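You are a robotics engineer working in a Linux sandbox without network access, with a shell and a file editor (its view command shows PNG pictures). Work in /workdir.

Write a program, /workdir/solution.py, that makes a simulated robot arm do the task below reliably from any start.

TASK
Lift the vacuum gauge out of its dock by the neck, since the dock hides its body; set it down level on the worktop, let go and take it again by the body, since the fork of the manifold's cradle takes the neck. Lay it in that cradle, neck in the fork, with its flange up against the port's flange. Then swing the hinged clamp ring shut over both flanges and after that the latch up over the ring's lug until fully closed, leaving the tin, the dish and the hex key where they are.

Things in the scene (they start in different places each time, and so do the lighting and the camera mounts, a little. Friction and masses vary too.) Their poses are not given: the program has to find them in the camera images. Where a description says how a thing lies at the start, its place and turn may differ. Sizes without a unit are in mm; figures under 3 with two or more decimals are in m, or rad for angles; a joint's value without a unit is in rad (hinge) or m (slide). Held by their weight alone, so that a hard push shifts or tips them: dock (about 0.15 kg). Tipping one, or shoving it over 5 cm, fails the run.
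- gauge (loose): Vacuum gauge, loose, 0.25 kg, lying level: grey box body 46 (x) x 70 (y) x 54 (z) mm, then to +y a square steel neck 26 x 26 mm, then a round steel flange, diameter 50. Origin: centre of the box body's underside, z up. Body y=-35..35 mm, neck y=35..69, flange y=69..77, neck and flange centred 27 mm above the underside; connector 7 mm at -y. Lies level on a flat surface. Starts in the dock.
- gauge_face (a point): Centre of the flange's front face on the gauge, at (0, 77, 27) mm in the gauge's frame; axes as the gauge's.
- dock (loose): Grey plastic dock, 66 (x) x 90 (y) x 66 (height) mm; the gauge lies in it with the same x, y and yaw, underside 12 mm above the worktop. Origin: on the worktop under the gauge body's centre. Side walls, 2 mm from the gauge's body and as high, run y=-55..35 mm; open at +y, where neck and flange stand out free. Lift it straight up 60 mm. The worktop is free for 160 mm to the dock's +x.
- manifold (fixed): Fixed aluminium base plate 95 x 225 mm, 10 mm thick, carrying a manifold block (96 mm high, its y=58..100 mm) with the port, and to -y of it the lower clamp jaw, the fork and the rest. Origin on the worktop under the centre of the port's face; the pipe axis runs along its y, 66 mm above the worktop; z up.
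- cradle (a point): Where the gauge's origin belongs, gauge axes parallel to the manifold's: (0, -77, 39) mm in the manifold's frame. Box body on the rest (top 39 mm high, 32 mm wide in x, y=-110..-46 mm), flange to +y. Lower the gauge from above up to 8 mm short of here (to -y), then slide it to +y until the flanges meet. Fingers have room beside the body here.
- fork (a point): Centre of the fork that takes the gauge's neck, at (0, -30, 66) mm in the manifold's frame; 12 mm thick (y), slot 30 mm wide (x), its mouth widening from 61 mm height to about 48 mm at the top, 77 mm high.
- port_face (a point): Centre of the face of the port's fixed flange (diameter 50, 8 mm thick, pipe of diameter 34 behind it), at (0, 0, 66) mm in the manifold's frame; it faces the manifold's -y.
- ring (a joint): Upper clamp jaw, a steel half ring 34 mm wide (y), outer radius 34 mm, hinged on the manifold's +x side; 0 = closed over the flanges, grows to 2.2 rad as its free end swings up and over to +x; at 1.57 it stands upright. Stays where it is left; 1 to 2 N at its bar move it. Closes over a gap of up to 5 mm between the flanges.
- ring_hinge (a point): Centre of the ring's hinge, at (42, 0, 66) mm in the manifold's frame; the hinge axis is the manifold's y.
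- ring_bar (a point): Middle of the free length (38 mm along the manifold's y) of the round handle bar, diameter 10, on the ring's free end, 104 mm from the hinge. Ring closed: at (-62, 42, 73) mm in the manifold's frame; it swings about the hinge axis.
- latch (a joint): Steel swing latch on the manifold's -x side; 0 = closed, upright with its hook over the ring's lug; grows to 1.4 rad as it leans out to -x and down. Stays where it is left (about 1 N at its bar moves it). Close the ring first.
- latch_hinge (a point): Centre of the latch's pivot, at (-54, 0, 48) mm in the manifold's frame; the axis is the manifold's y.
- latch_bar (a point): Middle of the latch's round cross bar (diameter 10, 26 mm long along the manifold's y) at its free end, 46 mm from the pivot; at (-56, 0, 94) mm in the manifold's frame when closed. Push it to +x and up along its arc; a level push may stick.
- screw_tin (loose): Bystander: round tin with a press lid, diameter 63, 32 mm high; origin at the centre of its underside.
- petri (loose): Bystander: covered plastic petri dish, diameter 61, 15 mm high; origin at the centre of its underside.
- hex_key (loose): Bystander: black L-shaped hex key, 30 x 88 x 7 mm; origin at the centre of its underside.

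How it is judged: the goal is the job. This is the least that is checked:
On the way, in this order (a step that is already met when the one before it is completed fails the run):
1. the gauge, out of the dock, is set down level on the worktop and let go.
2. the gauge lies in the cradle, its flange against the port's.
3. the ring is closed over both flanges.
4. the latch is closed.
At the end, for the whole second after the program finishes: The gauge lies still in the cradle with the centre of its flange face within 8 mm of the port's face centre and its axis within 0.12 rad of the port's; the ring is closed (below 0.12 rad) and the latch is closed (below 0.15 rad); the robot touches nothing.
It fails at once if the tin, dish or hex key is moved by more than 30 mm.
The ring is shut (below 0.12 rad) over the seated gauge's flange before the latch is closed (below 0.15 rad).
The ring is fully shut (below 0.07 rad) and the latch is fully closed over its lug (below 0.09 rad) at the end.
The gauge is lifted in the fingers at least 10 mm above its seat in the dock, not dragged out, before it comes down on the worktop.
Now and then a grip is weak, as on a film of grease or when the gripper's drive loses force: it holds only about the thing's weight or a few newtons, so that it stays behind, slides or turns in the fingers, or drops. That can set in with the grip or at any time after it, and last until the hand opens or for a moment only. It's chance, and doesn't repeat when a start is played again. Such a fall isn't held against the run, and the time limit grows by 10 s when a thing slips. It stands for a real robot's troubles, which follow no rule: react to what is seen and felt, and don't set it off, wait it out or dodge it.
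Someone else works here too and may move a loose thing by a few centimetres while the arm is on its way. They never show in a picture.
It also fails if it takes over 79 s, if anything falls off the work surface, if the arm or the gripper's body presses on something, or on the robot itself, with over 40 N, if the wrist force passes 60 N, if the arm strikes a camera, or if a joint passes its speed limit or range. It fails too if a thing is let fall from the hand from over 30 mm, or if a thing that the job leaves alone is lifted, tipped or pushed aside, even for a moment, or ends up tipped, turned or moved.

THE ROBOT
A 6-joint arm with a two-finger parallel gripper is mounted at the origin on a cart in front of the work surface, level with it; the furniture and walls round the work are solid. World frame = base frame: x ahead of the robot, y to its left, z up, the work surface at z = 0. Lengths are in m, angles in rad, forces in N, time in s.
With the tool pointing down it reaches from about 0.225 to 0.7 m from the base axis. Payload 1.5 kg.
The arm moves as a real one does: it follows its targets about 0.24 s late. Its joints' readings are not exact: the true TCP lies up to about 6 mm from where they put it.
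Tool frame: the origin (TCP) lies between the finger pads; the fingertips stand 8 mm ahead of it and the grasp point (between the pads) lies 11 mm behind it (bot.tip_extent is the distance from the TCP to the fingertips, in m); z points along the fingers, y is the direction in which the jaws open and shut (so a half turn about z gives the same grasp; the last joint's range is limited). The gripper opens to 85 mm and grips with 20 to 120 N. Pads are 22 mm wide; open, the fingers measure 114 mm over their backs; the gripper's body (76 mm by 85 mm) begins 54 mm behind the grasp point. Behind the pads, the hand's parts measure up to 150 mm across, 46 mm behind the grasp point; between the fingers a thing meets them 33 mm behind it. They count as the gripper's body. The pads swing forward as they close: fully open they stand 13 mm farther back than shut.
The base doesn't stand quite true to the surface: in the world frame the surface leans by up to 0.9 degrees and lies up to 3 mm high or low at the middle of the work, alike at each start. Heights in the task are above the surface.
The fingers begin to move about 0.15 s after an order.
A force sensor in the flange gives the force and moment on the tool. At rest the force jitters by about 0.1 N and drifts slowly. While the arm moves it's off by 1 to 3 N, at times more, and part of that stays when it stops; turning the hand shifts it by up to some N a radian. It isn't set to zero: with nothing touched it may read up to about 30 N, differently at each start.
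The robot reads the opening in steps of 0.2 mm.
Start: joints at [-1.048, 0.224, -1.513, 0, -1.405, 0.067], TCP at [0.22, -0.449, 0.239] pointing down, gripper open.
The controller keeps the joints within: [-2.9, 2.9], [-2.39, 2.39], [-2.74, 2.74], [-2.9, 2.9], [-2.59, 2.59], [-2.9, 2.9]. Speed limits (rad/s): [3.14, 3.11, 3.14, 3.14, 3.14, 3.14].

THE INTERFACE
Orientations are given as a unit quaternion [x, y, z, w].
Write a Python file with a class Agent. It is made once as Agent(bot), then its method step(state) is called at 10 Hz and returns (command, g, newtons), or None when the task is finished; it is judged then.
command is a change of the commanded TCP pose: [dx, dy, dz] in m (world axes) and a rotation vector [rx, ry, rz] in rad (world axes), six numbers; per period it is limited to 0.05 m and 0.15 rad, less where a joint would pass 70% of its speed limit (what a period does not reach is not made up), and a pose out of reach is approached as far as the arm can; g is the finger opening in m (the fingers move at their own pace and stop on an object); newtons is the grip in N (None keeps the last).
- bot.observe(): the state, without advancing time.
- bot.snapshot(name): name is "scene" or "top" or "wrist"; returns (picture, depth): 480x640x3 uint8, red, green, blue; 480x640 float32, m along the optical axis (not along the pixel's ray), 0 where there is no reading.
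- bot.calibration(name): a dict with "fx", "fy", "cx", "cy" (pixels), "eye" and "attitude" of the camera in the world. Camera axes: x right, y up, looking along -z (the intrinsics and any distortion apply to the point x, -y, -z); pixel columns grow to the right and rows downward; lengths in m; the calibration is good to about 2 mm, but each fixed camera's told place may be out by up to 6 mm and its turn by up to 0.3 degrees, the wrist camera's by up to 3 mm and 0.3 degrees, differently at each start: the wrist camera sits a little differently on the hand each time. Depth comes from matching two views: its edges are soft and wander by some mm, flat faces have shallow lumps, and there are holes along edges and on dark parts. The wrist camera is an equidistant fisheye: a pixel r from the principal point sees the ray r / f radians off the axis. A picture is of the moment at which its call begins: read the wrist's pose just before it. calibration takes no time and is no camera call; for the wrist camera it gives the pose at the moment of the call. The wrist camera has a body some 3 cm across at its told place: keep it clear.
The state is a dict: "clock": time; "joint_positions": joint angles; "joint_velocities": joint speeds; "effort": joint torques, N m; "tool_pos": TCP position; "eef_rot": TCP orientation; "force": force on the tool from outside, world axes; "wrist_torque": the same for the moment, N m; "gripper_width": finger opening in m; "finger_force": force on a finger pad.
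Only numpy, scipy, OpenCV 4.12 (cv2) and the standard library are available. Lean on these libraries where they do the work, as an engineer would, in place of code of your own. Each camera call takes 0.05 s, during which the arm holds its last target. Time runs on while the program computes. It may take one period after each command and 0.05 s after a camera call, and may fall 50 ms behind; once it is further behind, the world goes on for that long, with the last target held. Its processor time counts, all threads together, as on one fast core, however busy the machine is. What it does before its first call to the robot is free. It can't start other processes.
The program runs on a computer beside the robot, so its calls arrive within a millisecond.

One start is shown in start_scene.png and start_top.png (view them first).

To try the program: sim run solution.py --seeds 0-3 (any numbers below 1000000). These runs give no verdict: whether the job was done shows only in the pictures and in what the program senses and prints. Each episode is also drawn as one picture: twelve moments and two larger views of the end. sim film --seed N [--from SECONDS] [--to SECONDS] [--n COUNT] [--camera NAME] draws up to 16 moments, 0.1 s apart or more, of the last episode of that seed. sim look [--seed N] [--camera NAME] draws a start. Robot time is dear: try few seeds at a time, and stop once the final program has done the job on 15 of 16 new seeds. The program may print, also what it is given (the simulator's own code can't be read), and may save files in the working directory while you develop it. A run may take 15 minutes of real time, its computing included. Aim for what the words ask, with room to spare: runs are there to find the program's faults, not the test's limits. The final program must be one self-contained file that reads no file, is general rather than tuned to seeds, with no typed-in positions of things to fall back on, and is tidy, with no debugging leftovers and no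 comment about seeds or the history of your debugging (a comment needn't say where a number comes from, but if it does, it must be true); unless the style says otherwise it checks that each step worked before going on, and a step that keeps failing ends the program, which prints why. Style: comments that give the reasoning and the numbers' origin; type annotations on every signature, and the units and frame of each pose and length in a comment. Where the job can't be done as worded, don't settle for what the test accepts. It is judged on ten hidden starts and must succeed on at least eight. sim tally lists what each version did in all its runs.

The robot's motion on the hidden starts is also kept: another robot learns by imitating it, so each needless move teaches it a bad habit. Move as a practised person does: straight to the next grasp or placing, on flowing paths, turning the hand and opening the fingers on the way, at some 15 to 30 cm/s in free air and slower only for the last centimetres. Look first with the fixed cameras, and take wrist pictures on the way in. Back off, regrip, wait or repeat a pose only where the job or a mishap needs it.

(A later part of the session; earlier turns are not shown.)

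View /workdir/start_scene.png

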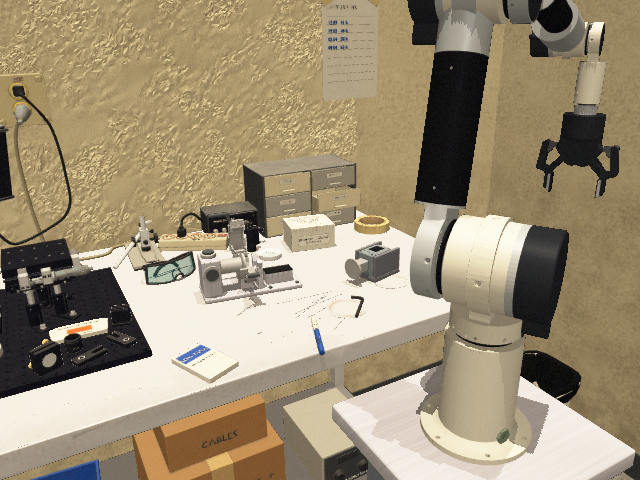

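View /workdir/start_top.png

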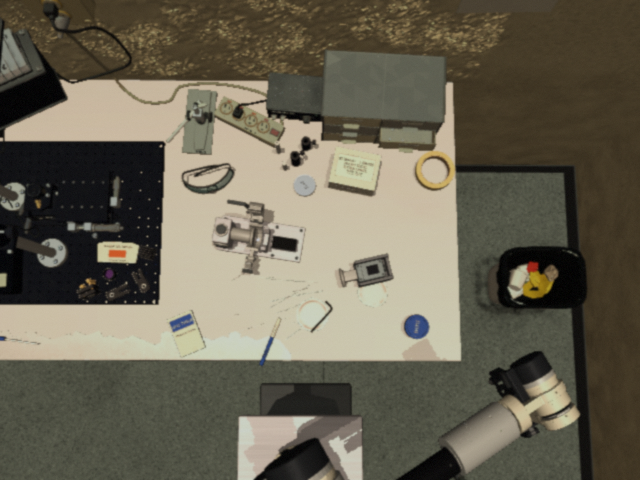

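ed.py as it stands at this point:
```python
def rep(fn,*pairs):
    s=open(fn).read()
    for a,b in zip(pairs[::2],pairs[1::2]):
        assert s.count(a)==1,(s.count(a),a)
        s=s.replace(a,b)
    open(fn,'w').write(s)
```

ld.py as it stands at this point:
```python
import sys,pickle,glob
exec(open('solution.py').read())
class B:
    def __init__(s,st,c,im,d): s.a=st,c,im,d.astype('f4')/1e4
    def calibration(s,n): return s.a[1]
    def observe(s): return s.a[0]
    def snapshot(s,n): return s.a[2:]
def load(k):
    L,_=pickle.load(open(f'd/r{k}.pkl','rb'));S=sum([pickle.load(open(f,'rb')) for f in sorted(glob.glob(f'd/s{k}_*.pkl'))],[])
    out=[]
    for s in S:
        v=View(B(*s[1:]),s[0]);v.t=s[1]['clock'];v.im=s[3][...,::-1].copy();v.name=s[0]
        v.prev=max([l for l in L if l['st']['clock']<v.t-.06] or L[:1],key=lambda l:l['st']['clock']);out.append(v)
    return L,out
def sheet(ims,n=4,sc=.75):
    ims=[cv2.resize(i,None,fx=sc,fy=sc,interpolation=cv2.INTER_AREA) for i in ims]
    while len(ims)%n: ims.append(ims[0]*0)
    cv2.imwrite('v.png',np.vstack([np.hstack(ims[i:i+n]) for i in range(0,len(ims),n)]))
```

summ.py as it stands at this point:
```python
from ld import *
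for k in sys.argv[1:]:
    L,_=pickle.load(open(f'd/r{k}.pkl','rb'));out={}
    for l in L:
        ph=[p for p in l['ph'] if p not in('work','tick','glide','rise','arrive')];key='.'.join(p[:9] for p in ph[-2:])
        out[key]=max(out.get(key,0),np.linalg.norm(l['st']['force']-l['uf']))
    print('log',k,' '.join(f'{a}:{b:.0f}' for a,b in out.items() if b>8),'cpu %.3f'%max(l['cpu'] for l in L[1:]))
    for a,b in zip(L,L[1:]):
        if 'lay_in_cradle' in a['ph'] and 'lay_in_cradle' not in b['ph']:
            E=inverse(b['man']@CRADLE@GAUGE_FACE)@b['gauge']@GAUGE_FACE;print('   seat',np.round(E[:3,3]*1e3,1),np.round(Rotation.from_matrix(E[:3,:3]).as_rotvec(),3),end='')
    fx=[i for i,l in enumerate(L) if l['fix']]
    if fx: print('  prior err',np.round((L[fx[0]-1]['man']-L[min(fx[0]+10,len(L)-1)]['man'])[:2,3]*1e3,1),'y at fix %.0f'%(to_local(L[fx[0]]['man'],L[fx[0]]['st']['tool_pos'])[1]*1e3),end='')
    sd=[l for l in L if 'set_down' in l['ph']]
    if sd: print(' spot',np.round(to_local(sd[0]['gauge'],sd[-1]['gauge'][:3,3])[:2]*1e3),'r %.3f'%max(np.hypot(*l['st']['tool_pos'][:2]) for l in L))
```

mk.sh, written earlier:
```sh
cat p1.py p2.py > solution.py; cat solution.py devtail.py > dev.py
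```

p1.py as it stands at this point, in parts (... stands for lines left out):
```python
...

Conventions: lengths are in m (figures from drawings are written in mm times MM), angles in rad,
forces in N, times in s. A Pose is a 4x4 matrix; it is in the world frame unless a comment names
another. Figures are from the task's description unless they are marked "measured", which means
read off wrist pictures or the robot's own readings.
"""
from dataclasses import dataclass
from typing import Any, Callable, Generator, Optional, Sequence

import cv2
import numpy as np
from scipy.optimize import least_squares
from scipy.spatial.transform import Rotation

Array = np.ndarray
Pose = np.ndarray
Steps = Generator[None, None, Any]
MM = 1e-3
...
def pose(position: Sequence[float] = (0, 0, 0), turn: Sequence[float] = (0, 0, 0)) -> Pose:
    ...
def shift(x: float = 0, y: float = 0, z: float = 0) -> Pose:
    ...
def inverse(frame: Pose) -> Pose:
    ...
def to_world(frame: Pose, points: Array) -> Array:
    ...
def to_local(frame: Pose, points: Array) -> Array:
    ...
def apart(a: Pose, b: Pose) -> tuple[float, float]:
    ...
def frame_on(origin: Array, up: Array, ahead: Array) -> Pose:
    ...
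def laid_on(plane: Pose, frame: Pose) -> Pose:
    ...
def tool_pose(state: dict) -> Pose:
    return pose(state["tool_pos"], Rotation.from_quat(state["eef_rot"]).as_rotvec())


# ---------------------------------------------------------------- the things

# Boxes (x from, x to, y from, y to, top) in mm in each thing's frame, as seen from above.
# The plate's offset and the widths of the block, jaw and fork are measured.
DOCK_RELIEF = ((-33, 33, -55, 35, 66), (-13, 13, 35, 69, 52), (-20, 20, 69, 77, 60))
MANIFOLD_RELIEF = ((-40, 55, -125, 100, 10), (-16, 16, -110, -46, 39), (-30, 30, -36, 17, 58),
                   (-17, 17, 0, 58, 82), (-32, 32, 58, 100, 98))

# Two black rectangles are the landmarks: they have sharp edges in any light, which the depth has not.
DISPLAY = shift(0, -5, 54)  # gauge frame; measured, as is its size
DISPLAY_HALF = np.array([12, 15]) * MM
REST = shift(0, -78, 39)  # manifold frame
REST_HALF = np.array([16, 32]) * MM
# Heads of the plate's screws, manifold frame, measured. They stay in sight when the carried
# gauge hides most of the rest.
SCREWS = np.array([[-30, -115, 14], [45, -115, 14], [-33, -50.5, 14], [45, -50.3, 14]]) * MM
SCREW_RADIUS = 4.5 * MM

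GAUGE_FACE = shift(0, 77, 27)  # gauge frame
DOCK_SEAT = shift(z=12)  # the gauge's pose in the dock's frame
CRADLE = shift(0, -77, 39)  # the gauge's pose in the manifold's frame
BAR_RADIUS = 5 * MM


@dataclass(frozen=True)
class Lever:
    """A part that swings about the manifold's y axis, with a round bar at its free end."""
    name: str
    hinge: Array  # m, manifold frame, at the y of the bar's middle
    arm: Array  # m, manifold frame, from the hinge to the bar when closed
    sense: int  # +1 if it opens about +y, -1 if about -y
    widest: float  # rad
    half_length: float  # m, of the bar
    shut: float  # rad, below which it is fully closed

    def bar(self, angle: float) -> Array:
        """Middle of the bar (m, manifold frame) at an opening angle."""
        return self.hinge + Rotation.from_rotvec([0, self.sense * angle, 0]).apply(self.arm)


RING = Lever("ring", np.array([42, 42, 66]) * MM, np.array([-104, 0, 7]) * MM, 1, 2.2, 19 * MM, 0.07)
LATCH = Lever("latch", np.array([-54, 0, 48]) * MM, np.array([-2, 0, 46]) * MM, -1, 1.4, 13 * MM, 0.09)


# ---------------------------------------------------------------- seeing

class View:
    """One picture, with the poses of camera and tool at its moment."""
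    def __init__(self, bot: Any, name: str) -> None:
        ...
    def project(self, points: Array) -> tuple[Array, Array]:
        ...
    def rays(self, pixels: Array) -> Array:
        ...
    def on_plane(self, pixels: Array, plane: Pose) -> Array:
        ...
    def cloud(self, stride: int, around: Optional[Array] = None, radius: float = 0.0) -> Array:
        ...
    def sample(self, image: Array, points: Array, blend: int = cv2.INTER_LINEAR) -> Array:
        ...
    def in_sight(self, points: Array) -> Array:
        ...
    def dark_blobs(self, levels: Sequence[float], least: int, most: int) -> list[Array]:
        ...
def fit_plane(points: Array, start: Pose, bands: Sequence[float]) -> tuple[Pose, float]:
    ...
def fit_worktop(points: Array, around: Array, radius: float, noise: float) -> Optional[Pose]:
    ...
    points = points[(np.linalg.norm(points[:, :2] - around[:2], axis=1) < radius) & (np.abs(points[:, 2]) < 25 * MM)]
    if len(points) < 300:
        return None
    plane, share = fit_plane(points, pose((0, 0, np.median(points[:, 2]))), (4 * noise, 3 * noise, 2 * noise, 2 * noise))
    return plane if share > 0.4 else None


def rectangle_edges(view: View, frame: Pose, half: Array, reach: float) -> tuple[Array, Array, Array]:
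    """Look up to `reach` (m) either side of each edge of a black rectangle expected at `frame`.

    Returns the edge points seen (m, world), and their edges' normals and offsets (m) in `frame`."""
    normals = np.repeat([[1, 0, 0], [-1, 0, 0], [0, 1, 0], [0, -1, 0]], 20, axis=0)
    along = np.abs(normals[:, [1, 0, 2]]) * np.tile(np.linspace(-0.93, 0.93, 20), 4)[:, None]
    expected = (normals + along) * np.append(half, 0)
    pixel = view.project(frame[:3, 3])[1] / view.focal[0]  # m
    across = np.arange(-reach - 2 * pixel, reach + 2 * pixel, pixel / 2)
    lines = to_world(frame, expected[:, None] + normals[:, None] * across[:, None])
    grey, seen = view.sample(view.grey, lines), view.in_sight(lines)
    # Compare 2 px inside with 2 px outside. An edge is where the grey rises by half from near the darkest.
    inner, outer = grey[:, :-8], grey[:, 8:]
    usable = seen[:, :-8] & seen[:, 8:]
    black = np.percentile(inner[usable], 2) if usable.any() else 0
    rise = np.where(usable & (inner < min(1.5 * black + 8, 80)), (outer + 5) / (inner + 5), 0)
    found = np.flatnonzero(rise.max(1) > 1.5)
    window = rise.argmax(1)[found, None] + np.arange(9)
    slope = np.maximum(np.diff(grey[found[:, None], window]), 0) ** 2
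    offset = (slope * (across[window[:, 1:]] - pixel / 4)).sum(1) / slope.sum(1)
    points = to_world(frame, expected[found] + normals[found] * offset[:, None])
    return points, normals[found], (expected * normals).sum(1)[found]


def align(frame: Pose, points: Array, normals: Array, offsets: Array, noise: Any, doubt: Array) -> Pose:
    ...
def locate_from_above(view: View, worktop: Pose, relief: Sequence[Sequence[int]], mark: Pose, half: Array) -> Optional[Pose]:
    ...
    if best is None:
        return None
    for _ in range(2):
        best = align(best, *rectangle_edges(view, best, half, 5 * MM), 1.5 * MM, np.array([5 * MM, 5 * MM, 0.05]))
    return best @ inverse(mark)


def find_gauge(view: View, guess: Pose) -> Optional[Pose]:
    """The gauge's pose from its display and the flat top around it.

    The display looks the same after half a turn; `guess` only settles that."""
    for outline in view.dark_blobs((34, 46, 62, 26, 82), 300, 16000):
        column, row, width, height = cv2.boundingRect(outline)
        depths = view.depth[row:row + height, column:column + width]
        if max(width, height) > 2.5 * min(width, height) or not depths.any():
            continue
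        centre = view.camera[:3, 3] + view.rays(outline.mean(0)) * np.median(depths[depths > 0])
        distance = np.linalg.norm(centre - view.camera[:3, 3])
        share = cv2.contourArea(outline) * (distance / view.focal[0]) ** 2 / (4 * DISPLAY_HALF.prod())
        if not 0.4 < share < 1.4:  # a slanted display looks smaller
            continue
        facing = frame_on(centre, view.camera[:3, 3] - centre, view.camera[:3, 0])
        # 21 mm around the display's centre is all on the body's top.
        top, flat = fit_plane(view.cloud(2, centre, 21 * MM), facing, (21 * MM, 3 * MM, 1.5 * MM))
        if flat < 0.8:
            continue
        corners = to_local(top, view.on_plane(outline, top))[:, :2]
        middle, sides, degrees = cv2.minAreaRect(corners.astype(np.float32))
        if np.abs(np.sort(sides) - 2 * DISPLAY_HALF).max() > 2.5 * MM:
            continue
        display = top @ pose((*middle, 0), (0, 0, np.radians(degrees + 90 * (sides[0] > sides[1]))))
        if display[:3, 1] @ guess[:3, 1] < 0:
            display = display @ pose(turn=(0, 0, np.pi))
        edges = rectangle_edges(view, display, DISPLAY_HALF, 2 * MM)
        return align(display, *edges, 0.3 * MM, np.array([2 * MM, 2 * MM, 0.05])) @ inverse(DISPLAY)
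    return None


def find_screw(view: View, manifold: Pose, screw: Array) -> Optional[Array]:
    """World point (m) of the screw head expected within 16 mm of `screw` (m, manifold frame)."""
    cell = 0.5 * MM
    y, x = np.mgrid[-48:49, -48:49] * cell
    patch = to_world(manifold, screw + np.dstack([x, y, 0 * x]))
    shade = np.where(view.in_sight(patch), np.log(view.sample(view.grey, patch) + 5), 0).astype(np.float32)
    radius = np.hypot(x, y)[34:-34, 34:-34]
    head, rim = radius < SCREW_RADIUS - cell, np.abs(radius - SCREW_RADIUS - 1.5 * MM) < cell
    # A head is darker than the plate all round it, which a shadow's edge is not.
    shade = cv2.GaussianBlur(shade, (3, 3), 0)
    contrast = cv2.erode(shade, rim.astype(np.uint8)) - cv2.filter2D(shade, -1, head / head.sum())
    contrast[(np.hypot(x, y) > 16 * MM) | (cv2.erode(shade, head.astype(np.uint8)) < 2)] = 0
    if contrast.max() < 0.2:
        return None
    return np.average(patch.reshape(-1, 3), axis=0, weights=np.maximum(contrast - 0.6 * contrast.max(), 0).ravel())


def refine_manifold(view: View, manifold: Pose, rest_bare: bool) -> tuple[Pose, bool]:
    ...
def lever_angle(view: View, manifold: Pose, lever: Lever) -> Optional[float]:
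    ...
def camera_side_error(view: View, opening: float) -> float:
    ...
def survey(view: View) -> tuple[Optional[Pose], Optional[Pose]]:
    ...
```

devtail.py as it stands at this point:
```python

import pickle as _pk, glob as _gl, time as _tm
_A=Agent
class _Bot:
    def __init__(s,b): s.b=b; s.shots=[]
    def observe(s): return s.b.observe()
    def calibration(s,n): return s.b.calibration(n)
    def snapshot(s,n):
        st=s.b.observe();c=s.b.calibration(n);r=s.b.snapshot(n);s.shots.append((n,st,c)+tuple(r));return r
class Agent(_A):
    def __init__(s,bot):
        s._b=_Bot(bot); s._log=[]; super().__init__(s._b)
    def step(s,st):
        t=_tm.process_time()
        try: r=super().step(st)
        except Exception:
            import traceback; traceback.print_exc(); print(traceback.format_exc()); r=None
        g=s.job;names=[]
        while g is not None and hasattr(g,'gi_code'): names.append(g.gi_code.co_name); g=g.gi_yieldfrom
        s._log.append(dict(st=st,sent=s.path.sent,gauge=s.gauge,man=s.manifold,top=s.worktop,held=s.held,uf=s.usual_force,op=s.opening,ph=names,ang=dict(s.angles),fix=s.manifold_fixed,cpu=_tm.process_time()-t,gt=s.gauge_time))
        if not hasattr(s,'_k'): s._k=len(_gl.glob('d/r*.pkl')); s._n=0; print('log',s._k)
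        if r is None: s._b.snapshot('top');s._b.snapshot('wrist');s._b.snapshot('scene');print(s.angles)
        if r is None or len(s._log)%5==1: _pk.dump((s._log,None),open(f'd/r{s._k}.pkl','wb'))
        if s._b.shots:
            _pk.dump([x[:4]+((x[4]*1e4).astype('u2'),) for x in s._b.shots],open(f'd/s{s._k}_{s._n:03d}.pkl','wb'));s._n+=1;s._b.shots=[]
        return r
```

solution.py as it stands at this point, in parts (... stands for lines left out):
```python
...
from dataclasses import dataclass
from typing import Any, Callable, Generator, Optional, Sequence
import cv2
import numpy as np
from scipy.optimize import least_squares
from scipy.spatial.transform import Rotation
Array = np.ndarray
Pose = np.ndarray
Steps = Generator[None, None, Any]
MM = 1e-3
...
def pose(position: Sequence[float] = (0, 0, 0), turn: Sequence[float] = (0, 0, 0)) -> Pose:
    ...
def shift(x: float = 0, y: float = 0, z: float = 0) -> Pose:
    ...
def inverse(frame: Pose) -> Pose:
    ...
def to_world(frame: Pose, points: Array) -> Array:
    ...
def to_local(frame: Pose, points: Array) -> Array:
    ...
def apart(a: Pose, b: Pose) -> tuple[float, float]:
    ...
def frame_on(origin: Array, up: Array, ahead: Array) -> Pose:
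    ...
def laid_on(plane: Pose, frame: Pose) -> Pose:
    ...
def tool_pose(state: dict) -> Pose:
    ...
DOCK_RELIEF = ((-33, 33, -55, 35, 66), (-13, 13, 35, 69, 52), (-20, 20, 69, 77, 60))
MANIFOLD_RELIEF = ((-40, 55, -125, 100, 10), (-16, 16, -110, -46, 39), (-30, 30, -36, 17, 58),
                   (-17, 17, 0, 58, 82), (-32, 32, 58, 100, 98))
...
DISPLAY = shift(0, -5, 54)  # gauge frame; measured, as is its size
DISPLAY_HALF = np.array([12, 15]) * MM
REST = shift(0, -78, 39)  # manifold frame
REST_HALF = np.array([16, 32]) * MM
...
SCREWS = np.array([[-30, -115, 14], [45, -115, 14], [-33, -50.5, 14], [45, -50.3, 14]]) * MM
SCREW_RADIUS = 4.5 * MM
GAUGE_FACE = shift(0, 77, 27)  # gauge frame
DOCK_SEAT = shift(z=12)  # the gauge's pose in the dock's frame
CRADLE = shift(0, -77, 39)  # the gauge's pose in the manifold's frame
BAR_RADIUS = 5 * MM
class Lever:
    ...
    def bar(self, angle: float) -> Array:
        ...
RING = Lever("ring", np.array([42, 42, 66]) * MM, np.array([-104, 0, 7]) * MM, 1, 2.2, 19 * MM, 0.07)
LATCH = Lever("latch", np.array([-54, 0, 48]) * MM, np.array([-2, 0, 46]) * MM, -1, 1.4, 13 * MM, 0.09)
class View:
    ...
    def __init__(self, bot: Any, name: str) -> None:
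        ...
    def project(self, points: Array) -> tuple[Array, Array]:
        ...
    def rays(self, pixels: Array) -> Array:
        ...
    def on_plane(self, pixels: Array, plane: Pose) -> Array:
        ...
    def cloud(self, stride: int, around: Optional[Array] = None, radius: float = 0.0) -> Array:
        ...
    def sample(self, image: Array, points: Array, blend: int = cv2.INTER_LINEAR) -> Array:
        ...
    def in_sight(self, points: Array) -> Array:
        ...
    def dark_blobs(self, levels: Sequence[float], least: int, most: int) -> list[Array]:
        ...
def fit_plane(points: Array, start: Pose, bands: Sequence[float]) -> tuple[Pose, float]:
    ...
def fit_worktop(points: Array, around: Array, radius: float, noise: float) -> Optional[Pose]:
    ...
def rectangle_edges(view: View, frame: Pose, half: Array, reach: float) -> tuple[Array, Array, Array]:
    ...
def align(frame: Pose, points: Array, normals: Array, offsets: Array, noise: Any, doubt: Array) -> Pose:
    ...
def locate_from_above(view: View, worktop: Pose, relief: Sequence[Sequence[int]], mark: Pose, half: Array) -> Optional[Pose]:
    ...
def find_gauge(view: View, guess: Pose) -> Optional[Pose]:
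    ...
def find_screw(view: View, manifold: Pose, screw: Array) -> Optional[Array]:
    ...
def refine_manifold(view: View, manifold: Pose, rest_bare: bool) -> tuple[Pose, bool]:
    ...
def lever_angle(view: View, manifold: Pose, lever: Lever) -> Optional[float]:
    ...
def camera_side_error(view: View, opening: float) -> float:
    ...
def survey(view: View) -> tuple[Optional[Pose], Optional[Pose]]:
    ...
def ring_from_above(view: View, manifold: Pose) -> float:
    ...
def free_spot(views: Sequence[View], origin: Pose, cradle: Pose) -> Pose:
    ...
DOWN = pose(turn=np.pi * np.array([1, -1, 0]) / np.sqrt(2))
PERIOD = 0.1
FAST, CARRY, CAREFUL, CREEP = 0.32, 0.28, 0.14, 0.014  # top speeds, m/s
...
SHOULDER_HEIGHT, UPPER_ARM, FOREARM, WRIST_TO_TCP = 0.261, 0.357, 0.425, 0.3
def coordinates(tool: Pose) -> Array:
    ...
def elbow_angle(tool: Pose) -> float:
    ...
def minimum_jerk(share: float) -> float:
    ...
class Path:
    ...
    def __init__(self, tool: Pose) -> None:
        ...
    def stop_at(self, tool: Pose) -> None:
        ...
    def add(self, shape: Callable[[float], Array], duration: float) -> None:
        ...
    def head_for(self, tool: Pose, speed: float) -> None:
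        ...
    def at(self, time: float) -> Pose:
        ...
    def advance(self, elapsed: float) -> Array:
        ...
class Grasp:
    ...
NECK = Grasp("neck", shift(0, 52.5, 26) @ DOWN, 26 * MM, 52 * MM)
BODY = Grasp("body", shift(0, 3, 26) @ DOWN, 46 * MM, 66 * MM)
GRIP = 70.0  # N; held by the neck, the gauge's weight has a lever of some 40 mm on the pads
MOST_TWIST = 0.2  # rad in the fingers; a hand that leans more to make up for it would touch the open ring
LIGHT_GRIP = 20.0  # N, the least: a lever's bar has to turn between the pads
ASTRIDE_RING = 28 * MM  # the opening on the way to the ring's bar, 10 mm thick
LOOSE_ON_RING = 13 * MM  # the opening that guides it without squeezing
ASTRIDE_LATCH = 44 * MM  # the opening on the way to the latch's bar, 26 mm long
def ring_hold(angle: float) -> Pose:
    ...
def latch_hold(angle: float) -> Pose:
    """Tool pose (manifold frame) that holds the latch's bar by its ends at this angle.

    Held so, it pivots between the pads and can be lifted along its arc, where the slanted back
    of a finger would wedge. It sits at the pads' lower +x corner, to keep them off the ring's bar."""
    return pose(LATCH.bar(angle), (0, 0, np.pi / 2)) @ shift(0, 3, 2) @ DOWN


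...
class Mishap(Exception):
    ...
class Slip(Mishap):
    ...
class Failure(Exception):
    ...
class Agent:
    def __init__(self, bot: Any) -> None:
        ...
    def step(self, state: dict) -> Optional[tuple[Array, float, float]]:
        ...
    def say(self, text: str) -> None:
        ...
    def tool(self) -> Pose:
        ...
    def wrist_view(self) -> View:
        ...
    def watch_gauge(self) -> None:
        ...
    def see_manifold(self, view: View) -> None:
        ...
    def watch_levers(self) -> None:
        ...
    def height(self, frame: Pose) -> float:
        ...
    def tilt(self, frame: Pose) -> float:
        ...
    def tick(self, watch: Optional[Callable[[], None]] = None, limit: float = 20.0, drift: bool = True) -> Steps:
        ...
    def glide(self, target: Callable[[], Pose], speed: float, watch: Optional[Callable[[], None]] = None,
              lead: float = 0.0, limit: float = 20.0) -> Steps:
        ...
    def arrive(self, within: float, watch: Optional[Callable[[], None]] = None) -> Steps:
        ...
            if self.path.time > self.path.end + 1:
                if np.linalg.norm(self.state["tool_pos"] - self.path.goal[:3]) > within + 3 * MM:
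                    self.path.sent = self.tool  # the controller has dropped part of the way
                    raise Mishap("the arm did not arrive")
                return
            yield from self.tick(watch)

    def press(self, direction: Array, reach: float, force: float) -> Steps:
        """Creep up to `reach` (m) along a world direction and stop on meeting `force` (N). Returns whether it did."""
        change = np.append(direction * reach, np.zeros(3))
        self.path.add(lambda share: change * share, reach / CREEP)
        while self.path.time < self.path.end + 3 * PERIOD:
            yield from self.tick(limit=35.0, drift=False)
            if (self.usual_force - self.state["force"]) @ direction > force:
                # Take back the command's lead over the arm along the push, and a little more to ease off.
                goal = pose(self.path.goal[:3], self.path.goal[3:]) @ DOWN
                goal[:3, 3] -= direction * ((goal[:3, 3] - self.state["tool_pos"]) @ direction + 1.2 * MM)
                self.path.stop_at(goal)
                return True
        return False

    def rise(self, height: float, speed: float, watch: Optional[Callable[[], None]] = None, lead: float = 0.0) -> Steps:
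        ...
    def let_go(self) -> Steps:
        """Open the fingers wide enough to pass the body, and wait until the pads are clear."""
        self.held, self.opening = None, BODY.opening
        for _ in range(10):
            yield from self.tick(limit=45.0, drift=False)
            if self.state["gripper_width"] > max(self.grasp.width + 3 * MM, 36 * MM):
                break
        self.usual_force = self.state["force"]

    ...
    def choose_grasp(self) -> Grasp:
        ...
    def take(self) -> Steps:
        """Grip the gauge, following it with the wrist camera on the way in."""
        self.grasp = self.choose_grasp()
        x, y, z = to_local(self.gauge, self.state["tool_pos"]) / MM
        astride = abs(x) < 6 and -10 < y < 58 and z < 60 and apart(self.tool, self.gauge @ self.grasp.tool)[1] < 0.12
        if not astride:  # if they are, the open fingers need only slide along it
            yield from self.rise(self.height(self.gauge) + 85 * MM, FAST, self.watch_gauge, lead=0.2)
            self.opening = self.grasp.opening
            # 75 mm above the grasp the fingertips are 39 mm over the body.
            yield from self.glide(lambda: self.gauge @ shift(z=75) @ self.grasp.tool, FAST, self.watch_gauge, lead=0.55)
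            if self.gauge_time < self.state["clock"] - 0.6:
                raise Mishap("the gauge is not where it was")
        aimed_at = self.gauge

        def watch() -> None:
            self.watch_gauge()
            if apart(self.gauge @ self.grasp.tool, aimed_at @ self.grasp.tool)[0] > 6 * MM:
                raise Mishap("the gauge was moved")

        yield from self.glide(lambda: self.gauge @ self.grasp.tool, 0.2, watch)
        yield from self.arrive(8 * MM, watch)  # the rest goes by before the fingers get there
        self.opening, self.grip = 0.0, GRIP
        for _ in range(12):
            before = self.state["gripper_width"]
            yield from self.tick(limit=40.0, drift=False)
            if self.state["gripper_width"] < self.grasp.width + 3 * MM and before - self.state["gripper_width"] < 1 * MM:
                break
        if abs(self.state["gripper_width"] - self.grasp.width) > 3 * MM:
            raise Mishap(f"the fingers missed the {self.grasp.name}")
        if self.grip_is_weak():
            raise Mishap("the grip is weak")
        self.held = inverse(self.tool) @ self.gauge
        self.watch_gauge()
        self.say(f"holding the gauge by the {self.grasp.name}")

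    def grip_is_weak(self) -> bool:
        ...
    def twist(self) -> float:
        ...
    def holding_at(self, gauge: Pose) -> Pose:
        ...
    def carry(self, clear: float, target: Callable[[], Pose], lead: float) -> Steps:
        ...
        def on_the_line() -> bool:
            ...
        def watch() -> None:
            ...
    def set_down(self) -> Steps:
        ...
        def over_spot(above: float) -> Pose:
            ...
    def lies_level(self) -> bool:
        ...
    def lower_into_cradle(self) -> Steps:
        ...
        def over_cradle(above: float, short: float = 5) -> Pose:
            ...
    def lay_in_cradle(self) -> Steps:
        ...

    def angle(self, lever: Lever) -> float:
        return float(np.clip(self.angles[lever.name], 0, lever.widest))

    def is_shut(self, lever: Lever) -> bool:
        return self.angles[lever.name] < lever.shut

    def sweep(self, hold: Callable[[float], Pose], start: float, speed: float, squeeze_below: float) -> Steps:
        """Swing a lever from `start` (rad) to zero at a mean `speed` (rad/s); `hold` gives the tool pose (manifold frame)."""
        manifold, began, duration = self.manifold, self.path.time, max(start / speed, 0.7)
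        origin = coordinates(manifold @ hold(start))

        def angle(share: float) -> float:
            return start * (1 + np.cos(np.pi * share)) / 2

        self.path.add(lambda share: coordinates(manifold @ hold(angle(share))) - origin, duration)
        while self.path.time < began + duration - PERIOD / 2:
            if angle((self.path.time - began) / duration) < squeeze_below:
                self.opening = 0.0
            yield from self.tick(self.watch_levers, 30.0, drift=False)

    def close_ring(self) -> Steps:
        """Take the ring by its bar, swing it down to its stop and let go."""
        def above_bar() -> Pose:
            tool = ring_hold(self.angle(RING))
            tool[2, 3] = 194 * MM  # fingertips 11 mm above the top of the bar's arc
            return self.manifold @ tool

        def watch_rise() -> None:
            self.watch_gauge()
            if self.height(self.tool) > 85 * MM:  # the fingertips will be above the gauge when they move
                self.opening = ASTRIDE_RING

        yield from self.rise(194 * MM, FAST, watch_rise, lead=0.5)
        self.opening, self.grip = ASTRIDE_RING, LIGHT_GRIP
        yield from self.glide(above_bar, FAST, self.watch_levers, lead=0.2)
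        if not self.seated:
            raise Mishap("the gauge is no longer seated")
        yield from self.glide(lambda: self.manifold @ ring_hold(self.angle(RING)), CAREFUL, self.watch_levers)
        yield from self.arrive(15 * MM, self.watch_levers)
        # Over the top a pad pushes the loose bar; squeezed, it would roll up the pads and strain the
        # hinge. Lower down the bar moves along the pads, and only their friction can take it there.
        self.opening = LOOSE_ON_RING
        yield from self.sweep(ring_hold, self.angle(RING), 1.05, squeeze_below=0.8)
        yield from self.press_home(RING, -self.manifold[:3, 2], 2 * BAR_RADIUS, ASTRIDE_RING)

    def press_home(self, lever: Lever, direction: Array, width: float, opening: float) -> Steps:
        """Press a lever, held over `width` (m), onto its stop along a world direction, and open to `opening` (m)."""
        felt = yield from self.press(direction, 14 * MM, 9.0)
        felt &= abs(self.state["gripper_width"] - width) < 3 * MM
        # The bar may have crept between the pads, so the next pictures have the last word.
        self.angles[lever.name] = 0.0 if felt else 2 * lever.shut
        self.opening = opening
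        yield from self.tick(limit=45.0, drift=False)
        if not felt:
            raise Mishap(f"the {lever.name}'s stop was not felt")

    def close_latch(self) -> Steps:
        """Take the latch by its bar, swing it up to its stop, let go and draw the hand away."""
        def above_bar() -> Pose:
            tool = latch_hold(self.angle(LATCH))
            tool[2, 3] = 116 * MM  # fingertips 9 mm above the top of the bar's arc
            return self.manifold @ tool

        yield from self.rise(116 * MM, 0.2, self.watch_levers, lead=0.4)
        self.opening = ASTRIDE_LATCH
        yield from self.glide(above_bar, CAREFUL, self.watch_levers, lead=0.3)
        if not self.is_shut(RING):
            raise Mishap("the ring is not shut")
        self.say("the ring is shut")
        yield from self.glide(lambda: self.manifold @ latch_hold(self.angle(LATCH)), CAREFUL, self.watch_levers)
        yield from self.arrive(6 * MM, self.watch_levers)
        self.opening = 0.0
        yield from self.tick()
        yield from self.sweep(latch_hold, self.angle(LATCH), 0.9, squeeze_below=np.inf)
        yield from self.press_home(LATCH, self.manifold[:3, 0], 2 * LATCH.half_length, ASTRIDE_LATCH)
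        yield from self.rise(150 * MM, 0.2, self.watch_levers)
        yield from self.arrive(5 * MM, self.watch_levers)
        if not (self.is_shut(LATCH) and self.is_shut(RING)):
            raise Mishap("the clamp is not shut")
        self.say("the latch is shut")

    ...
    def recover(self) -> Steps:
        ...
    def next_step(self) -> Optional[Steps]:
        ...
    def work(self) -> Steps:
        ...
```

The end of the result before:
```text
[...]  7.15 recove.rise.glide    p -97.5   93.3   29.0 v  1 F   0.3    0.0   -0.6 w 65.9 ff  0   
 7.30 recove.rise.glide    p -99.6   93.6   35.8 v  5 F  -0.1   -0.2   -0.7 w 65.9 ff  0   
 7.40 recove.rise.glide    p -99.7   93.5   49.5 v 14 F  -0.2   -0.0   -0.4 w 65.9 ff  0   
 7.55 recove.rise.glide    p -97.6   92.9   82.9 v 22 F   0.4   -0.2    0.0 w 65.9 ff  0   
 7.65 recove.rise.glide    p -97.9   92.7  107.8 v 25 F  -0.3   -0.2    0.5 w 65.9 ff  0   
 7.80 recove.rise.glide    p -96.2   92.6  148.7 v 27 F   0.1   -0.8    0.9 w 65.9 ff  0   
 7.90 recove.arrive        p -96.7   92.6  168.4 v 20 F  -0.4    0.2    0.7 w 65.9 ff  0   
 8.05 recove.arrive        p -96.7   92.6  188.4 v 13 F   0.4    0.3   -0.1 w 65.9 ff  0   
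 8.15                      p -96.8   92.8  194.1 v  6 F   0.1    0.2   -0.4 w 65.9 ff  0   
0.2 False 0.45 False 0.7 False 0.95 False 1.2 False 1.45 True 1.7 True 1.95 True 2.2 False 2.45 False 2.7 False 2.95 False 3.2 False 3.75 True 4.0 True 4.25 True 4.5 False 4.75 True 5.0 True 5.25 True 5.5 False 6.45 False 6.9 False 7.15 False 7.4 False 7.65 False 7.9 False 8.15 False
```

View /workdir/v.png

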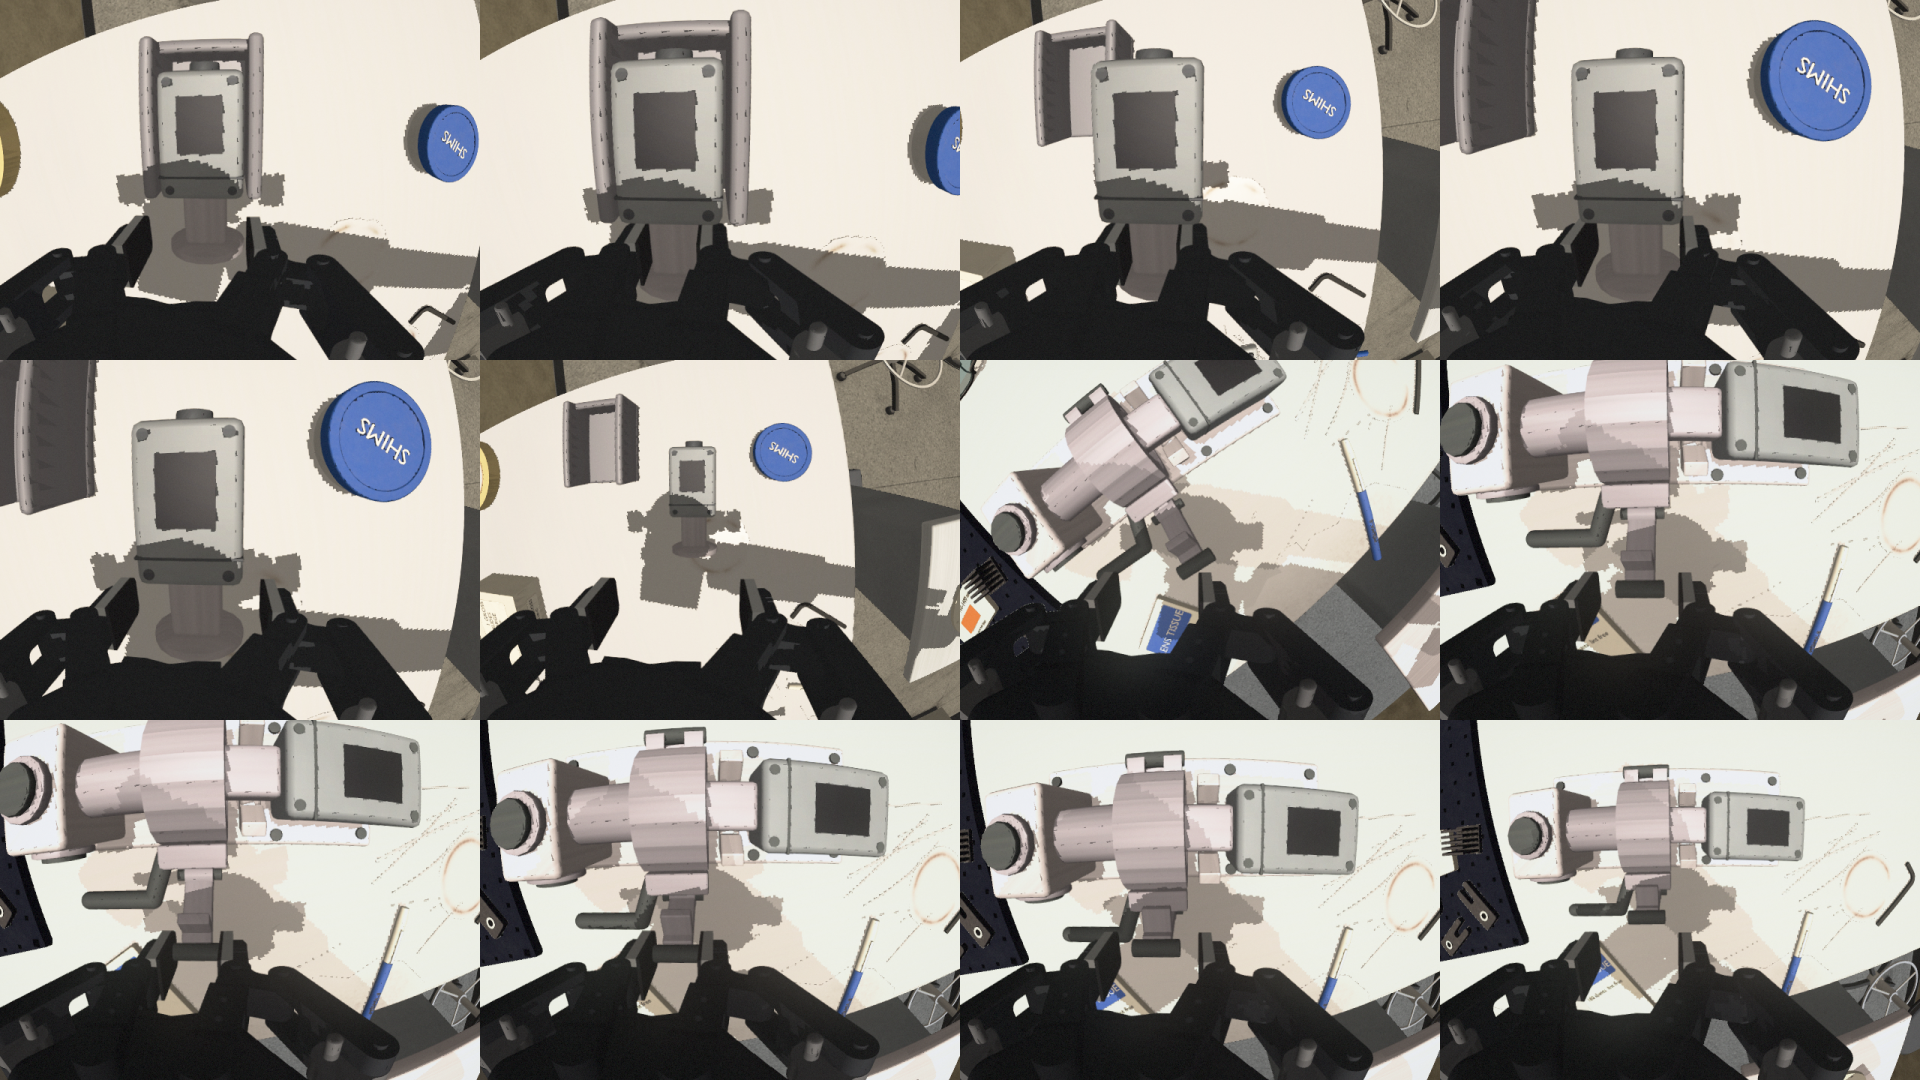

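```bash
cd /workdir; python3 - <<'E'
from ed import rep
s=open('p1.py').read()
a=s.index("def find_gauge(");b=s.index("def find_screw(")
s=s[:a]+'''def display_by_edges(view: View, guess: Pose) -> Iterator[Pose]:
    """The display's frame, if it lies about in the plane of `guess` and within 60 mm and 0.5 rad of it.

    Glare and shadows change its grey, but it stays darker than the top across each of its edges."""
    top, share = fit_plane(view.cloud(3, guess[:3, 3], 25 * MM), guess, (15 * MM, 4 * MM, 2 * MM))
    plane = laid_on(top, guess) if share > 0.6 else guess
    y, x = np.mgrid[-80:81, -80:81] * MM  # a cell is 1 mm
    shade = np.log(view.sample(view.grey, to_world(plane, np.dstack([x, y, 0 * x]))) + 5).astype(np.float32)
    half_x, half_y = np.round(DISPLAY_HALF / MM).astype(int)
    best, strength = None, 0.2  # every edge must rise by a fifth
    for yaw in (0, 0.16, -0.16, 0.32, -0.32, 0.48, -0.48):
        turned = cv2.warpAffine(shade, cv2.getRotationMatrix2D((80, 80), np.degrees(yaw), 1), shade.shape)
        edges = []
        for axis, half, along in ((1, half_x, (1, 2 * half_y - 5)), (0, half_y, (2 * half_x - 5, 1))):
            for side in (1, -1):
                rise = np.roll(turned, -side * (half + 2), axis) - np.roll(turned, -side * (half - 2), axis)
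                edges.append(cv2.blur(np.clip(rise, -0.5, 0.5), along))
        score = np.where(np.hypot(x, y) < 60 * MM, np.min(edges, axis=0), 0)
        if score.max() > strength + 0.02:
            peak = score > 0.95 * score.max()
            best, strength = plane @ pose(turn=(0, 0, yaw)) @ pose((x[peak].mean(), y[peak].mean(), 0)), score.max()
    if best is not None:
        yield best


def displays_by_blobs(view: View) -> Iterator[Pose]:
    """Frames of the dark patches that have the display's size, wherever and however they lie."""
    for outline in view.dark_blobs((34, 46, 62, 82, 105, 135), 300, 16000):
        column, row, width, height = cv2.boundingRect(outline)
        depths = view.depth[row:row + height, column:column + width]
        if max(width, height) > 2.5 * min(width, height) or not depths.any():
            continue
        centre = view.camera[:3, 3] + view.rays(outline.mean(0)) * np.median(depths[depths > 0])
        distance = np.linalg.norm(centre - view.camera[:3, 3])
        share = cv2.contourArea(outline) * (distance / view.focal[0]) ** 2 / (4 * DISPLAY_HALF.prod())
        if not 0.4 < share < 1.4:  # a slanted display looks smaller
            continue
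        facing = frame_on(centre, view.camera[:3, 3] - centre, view.camera[:3, 0])
        top, _ = fit_plane(view.cloud(3, centre, 21 * MM), facing, (21 * MM, 3 * MM))
        corners = to_local(top, view.on_plane(outline, top))[:, :2]
        middle, sides, degrees = cv2.minAreaRect(corners.astype(np.float32))
        if np.abs(np.sort(sides) - 2 * DISPLAY_HALF).max() < 3 * MM:
            yield top @ pose((*middle, 0), (0, 0, np.radians(degrees + 90 * (sides[0] > sides[1]))))


def find_gauge(view: View, guess: Pose) -> Optional[Pose]:
    """The gauge's pose from its display and the flat top around it.

    The display looks the same after half a turn; the heading nearer that of `guess` is taken."""
    for display in chain(display_by_edges(view, guess @ DISPLAY), displays_by_blobs(view)):
        # 21 mm around the display's centre is all on the body's top.
        top, flat = fit_plane(view.cloud(2, display[:3, 3], 21 * MM), display, (10 * MM, 3 * MM, 1.5 * MM))
        if flat < 0.8:
            continue
        centre = view.on_plane(view.project(display[:3, 3])[0], top)
        display = frame_on(centre, top[:3, 2], display[:3, 1] * np.copysign(1, display[:3, 1] @ guess[:3, 1]))
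        for reach in (3 * MM, 1.5 * MM):
            points, normals, offsets = rectangle_edges(view, display, DISPLAY_HALF, reach, black=False)
            display = align(display, points, normals, offsets, 0.3 * MM, np.array([3 * MM, 3 * MM, 0.1]))
        if np.sum(np.abs((to_local(display, points) * normals).sum(1) - offsets) < 1 * MM) > 48:  # of 80
            return display @ inverse(DISPLAY)
    return None


'''+s[b:]
open('p1.py','w').write(s)
rep('p1.py',"from typing import Any, Callable, Generator, Optional","from itertools import chain\nfrom typing import Any, Callable, Generator, Iterator, Optional",
'''half: Array, reach: float) -> tuple[Array, Array, Array]:
    """Look up to `reach` (m) either side of each edge of a black rectangle expected at `frame`.

''','''half: Array, reach: float, black: bool = True) -> tuple[Array, Array, Array]:
    """Look up to `reach` (m) either side of each edge of a dark rectangle expected at `frame`.

    If it is known to look `black`, edges between lighter greys are passed over.
''','''    # Compare 2 px inside with 2 px outside. An edge is where the grey rises by half from near the darkest.
''','''    # Compare 2 px inside with 2 px outside.
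''','''    black = np.percentile(inner[usable], 2) if usable.any() else 0
    rise = np.where(usable & (inner < min(1.5 * black + 8, 80)), (outer + 5) / (inner + 5), 0)
    found = np.flatnonzero(rise.max(1) > 1.5)
''','''    if black and usable.any():
        usable &= inner < min(1.5 * np.percentile(inner[usable], 2) + 8, 80)
    rise = usable * (outer + 5) / (inner + 5)
    found = np.flatnonzero(rise.max(1) > (1.5 if black else 1.2))
''',"# Two black rectangles are the landmarks: they have sharp edges in any light, which the depth has not.","# Two black rectangles are the landmarks: their edges are sharp in the pictures, the depth's are not.")
rep('p2.py','''    def press(self, direction: Array, reach: float, force: float) -> Steps:
        """Creep up to `reach` (m) along a world direction and stop on meeting `force` (N). Returns whether it did."""
        change = np.append(direction * reach, np.zeros(3))
''','''    def press(self, direction: Array, reach: float, force: float, early: float = np.inf) -> Steps:
        """Creep up to `reach` (m) along a world direction and stop on meeting `force` (N). Returns whether it did.

        A force does not count while the lagging arm is still over `early` (m) before the start of the creep."""
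        start, change = self.path.goal[:3], np.append(direction * reach, np.zeros(3))
''','''            if (self.usual_force - self.state["force"]) @ direction > force:
''','''            if (self.usual_force - self.state["force"]) @ direction > force and (start - self.state["tool_pos"]) @ direction < early:
''',"14 * MM, 9.0)","14 * MM, 8.0, early=lever.early)",
'''        self.path.add(lambda share: coordinates(manifold @ hold(angle(share))) - origin, duration)
''','''        def shape(share: float) -> Array:
            # The lagging arm cuts inside the arc and sags at its end, so aim that much wider.
            radial = lever.bar(angle(share)) - lever.hinge
            wider = pose(radial / np.linalg.norm(radial) * lever.wider * min(3 * share, 1))
            return coordinates(manifold @ wider @ hold(angle(share))) - origin

        self.path.add(shape, duration)
''','''hold: Callable[[float], Pose], start: float, speed: float, squeeze_below: float) -> Steps:
        """Swing a lever from `start` (rad) to zero at a mean `speed` (rad/s); `hold` gives the tool pose (manifold frame)."""
''','''lever: Lever, hold: Callable[[float], Pose], speed: float, squeeze_below: float) -> Steps:
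        """Swing a lever to zero at a mean `speed` (rad/s); `hold` gives the tool pose (manifold frame) at each angle."""
        start = self.angle(lever)
''',"self.sweep(ring_hold, self.angle(RING), 1.05","self.sweep(RING, ring_hold, 1.05","self.sweep(latch_hold, self.angle(LATCH), 0.9","self.sweep(LATCH, latch_hold, 0.85",
"early=lever.early","early=lever.shut * np.linalg.norm(lever.arm) / 2","shift(0, 3, 2)","shift(0, 2, 1)",
'''            self.watch_gauge()
            if apart(self.gauge @ self.grasp.tool''','''            self.watch_gauge()
            if self.gauge_time < self.state["clock"] - 0.6:
                raise Mishap("the gauge is out of sight")
            if apart(self.gauge @ self.grasp.tool''')
rep('p1.py',"    shut: float  # rad, below which it is fully closed\n","    shut: float  # rad, below which it is fully closed\n    wider: float  # m, how far outside its arc the hand has to aim (measured)\n","19 * MM, 0.07)","19 * MM, 0.07, 1 * MM)","13 * MM, 0.09)","13 * MM, 0.09, 2.5 * MM)")
E
sh mk.sh; cat > t8.py <<'E'
from ld import *
import time
for k in sys.argv[1:]:
    L,V=load(k);o=[];tt=[]
    for v in V[2:-3]:
        p=v.prev
        if any(x.startswith('close') for x in p['ph']): continue
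        gs=p['gauge'] if p['held'] is None else v.tool@p['held'];t=time.time();g=find_gauge(v,gs);tt.append(time.time()-t)
        e=next(display_by_edges(v,gs@shift(25,-20)@pose(turn=(0,0,.2))@DISPLAY),None)
        o.append('-' if g is None else '%.1f/%.0f%s'%(apart(g,gs)[0]*1e3,apart(g,gs)[1]*1e3,'' if e is not None and apart(e,g@DISPLAY)[0]<.003 else '!'))
    print(k,' '.join(o),round(max(tt),3))
E
OMP_NUM_THREADS=1 python3 t8.py 2 7 8 9 10 11
```

```text
2 - 9.1/12! 0.5/10 1.0/5 0.4/2 0.6/6 0.5/5 0.3/3 0.1/4 0.2/4 0.1/2 0.3/5 0.1/2 0.3/6 0.6/11 0.3/6 0.4/9 0.5/10 0.7/14 0.8/14 24.3/3! 0.2/2 0.2/1 0.1/5 0.2/2 0.2/3 0.1/2 0.6/12 0.3/5 0.3/6 0.3/5 0.2/5 0.2/4 0.4/8 0.4/7 9.8/6 0.02
7 14.9/39! 3.6/31 1.7/52 2.3/14! 3.2/14 3.1/10 2.2/8 2.4/4 2.3/5 2.1/3 2.0/2 3.1/6 2.2/6 2.3/2 2.0/5 2.2/1 2.4/5 2.7/9 2.7/11 2.9/13 24.3/4! 2.2/2 2.0/2 2.0/5 3.2/6 2.2/3 2.2/4 2.3/3 2.5/7 2.3/3 2.3/4 2.5/5 2.8/12 3.0/14 2.8/12 2.9/13 3.0/15 3.2/19 2.9/13 9.3/8 2.0/4 2.2/2 2.6/5 2.0/10 2.2/6 2.2/4 2.5/3 2.3/10 2.2/3 2.3/3 2.2/3 2.4/11 2.3/4 0.017
8 10.1/40! 2.1/24 1.1/12 0.9/13 1.7/22 0.5/14 1.3/7 0.7/2 0.6/6 0.7/1 0.3/9 0.3/5 0.4/3 0.6/2 0.5/1 0.2/7 0.1/8 0.3/15 0.4/15 24.3/2! 0.4/3 0.6/1 0.5/3 0.1/4 0.4/2 0.4/3 0.4/4 0.2/8 0.2/5 0.5/4 0.3/8 0.3/8 0.2/12 0.3/4 0.4/16 0.3/14 0.2/7 0.4/15 0.1/9 8.9/14! 3.6/5 0.024
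9 - - - - - 13.3/28! 1.1/19 0.9/6 0.6/4 1.1/9 1.1/5 1.3/7 1.4/3 1.4/9 0.3/5 0.5/8 0.0/2 0.2/4 0.0/2 0.1/4 0.0/5 79.8/6! 79.9/5! 79.9/5! 79.7/6! 79.4/8! 79.0/8! 78.9/12! 0.023
10 - - - - - 15.2/31! 0.4/6! 0.6/4 0.4/3 0.6/4 0.1/5 0.3/4 0.2/4 1.2/10 0.4/5 0.3/1 0.2/6 0.3/3 0.2/1 0.2/3 0.3/3 42.8/9! 0.2/2 0.2/3 0.2/5 1.2/6 0.1/2 0.2/1 0.2/1 0.5/5 0.7/9 0.2/1 0.4/3 0.8/12 0.8/12 0.7/9 0.8/12 1.0/15 0.9/13 1.0/15 1.1/17 9.0/7! 2.5/2 0.022
11 - - - - - - 6.5/23! - 1.4/14 1.5/23 0.9/6 0.4/18 0.3/5 0.1/6 0.3/3 0.3/4 0.2/3 0.3/5 0.3/3 0.1/3 0.2/1 0.1/3 0.1/2 43.3/2! 0.1/4 0.5/2 0.3/4 0.4/2 0.2/6 0.2/2 0.2/2 0.2/2 0.1/5 0.1/5 0.2/6 0.1/5 0.1/5 10.4/5 1.6/4 0.02
```

```bash
cd /workdir; python3 - <<'E'
from ed import rep
rep('p2.py','''        self.held, self.opening = None, BODY.opening
''','''        self.gauge, self.held, self.opening = self.tool @ self.held, None, BODY.opening
''')
rep('devtail.py',"s._k=len(_gl.glob('d/r*.pkl'));","s._k=len(_gl.glob('d/r*.pkl'));s._k=s._k*0+_claim();")
s=open('devtail.py').read()
s=s.replace("_A=Agent","""_A=Agent
def _claim():
    k=len(_gl.glob('d/r*.pkl'))
    while True:
        try: open(f'd/r{k}.pkl','x').close(); return k
        except FileExistsError: k+=1""")
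open('devtail.py','w').write(s)
E
sh mk.sh; sim run dev.py --seeds 3-4 | grep -v drawn;  sim run dev.py --seeds 6-7| grep -v drawn; python3 summ.py 12 13 14 15
```

```text
seed 3: ran (23.3 s)
  peaks (forces smoothed over 0.04 s; joint_speed as a share of its limit): {'wrist_N': 21.6, 'joint_speed': 0.38}
  printed:
    log 13
      3.8 s  holding the gauge by the neck
      6.5 s  the gauge lies on the worktop
      7.7 s  holding the gauge by the body
     12.6 s  the gauge is seated
     18.4 s  the ring is shut
     21.8 s  the latch is shut
    {'ring': -5.551115123125783e-17, 'latch': -5.551115123125783e-17}
seed 4: ran (23.25 s)
  peaks (forces smoothed over 0.04 s; joint_speed as a share of its limit): {'wrist_N': 23.97, 'joint_speed': 0.38}
  printed:
    log 12
      3.8 s  holding the gauge by the neck
      6.5 s  the gauge lies on the worktop
      7.7 s  holding the gauge by the body
     12.8 s  the gauge is seated
     18.6 s  the ring is shut
     21.8 s  the latch is shut
    {'ring': -5.551115123125783e-17, 'latch': -0.01000000000000005}
2 run
seed 6: ran (23.2 s)
  peaks (forces smoothed over 0.04 s; joint_speed as a share of its limit): {'wrist_N': 18.09, 'joint_speed': 0.38}
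  printed:
    log 14
      3.4 s  holding the gauge by the neck
      6.0 s  the gauge lies on the worktop
      7.2 s  holding the gauge by the body
     12.3 s  the gauge is seated
     18.2 s  the ring is shut
     21.7 s  the latch is shut
    {'ring': -5.551115123125783e-17, 'latch': -0.01000000000000005}
seed 7: ran (22.16 s, 0.06 s of it while the program computed)
  peaks (forces smoothed over 0.04 s; joint_speed as a share of its limit): {'wrist_N': 22.72, 'joint_speed': 0.38}
  printed:
    log 15
      3.7 s  holding the gauge by the neck
      6.4 s  the gauge lies on the worktop
      7.6 s  holding the gauge by the body
     11.8 s  the gauge is seated
     17.4 s  the ring is shut
     20.7 s  the latch is shut
    {'ring': -5.551115123125783e-17, 'latch': -5.551115123125783e-17}
2 run
log 12 take:25 set_down.carry:11 set_down.let_go:24 lay_in_cr.press:27 lay_in_cr.let_go:17 press_hom.press:11 close_rin.press_hom:12 close_lat:17 close_lat.sweep:10 close_lat.press_hom:12 cpu 0.060
   seat [ 0.7 -1.3  0.7] [ 0.   -0.   -0.01]  prior err [ 4.3 -5.1] y at fix -137 spot [-100.   25.] r 0.656
log 13 take:26 set_down.carry:9 set_down.let_go:20 lay_in_cr.press:19 lay_in_cr.let_go:14 press_hom.press:17 close_rin.press_hom:16 close_lat:22 close_lat.sweep:13 close_lat.press_hom:14 cpu 0.059
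   seat [ 1.6 -1.4 -0. ] [-0.    0.   -0.01]  prior err [-0.7 -1.5] y at fix -88 spot [-99.  35.] r 0.648
log 14 take:24 set_down.carry:15 set_down.let_go:18 lay_in_cr.press:18 lay_in_cr.let_go:17 press_hom.press:9 close_rin.press_hom:14 close_lat:19 close_lat.sweep:10 close_lat.press_hom:13 cpu 0.051
   seat [ 1.1 -1.6  0.2] [-0.    -0.    -0.011]  prior err [ 0.3 -3.5] y at fix -91 spot [120.  -0.] r 0.670
log 15 take:25 set_down.carry:13 set_down.let_go:21 lay_in_cr.press:20 lay_in_cr.let_go:15 close_rin.sweep:8 press_hom.press:12 close_rin.press_hom:17 close_lat:24 close_lat.sweep:13 close_lat.press_hom:19 cpu 0.068
   seat [-1.  -1.1  0.5] [-0.    -0.     0.001]  prior err [-0.4 -0.5] y at fix -132 spot [125.  15.] r 0.643
```

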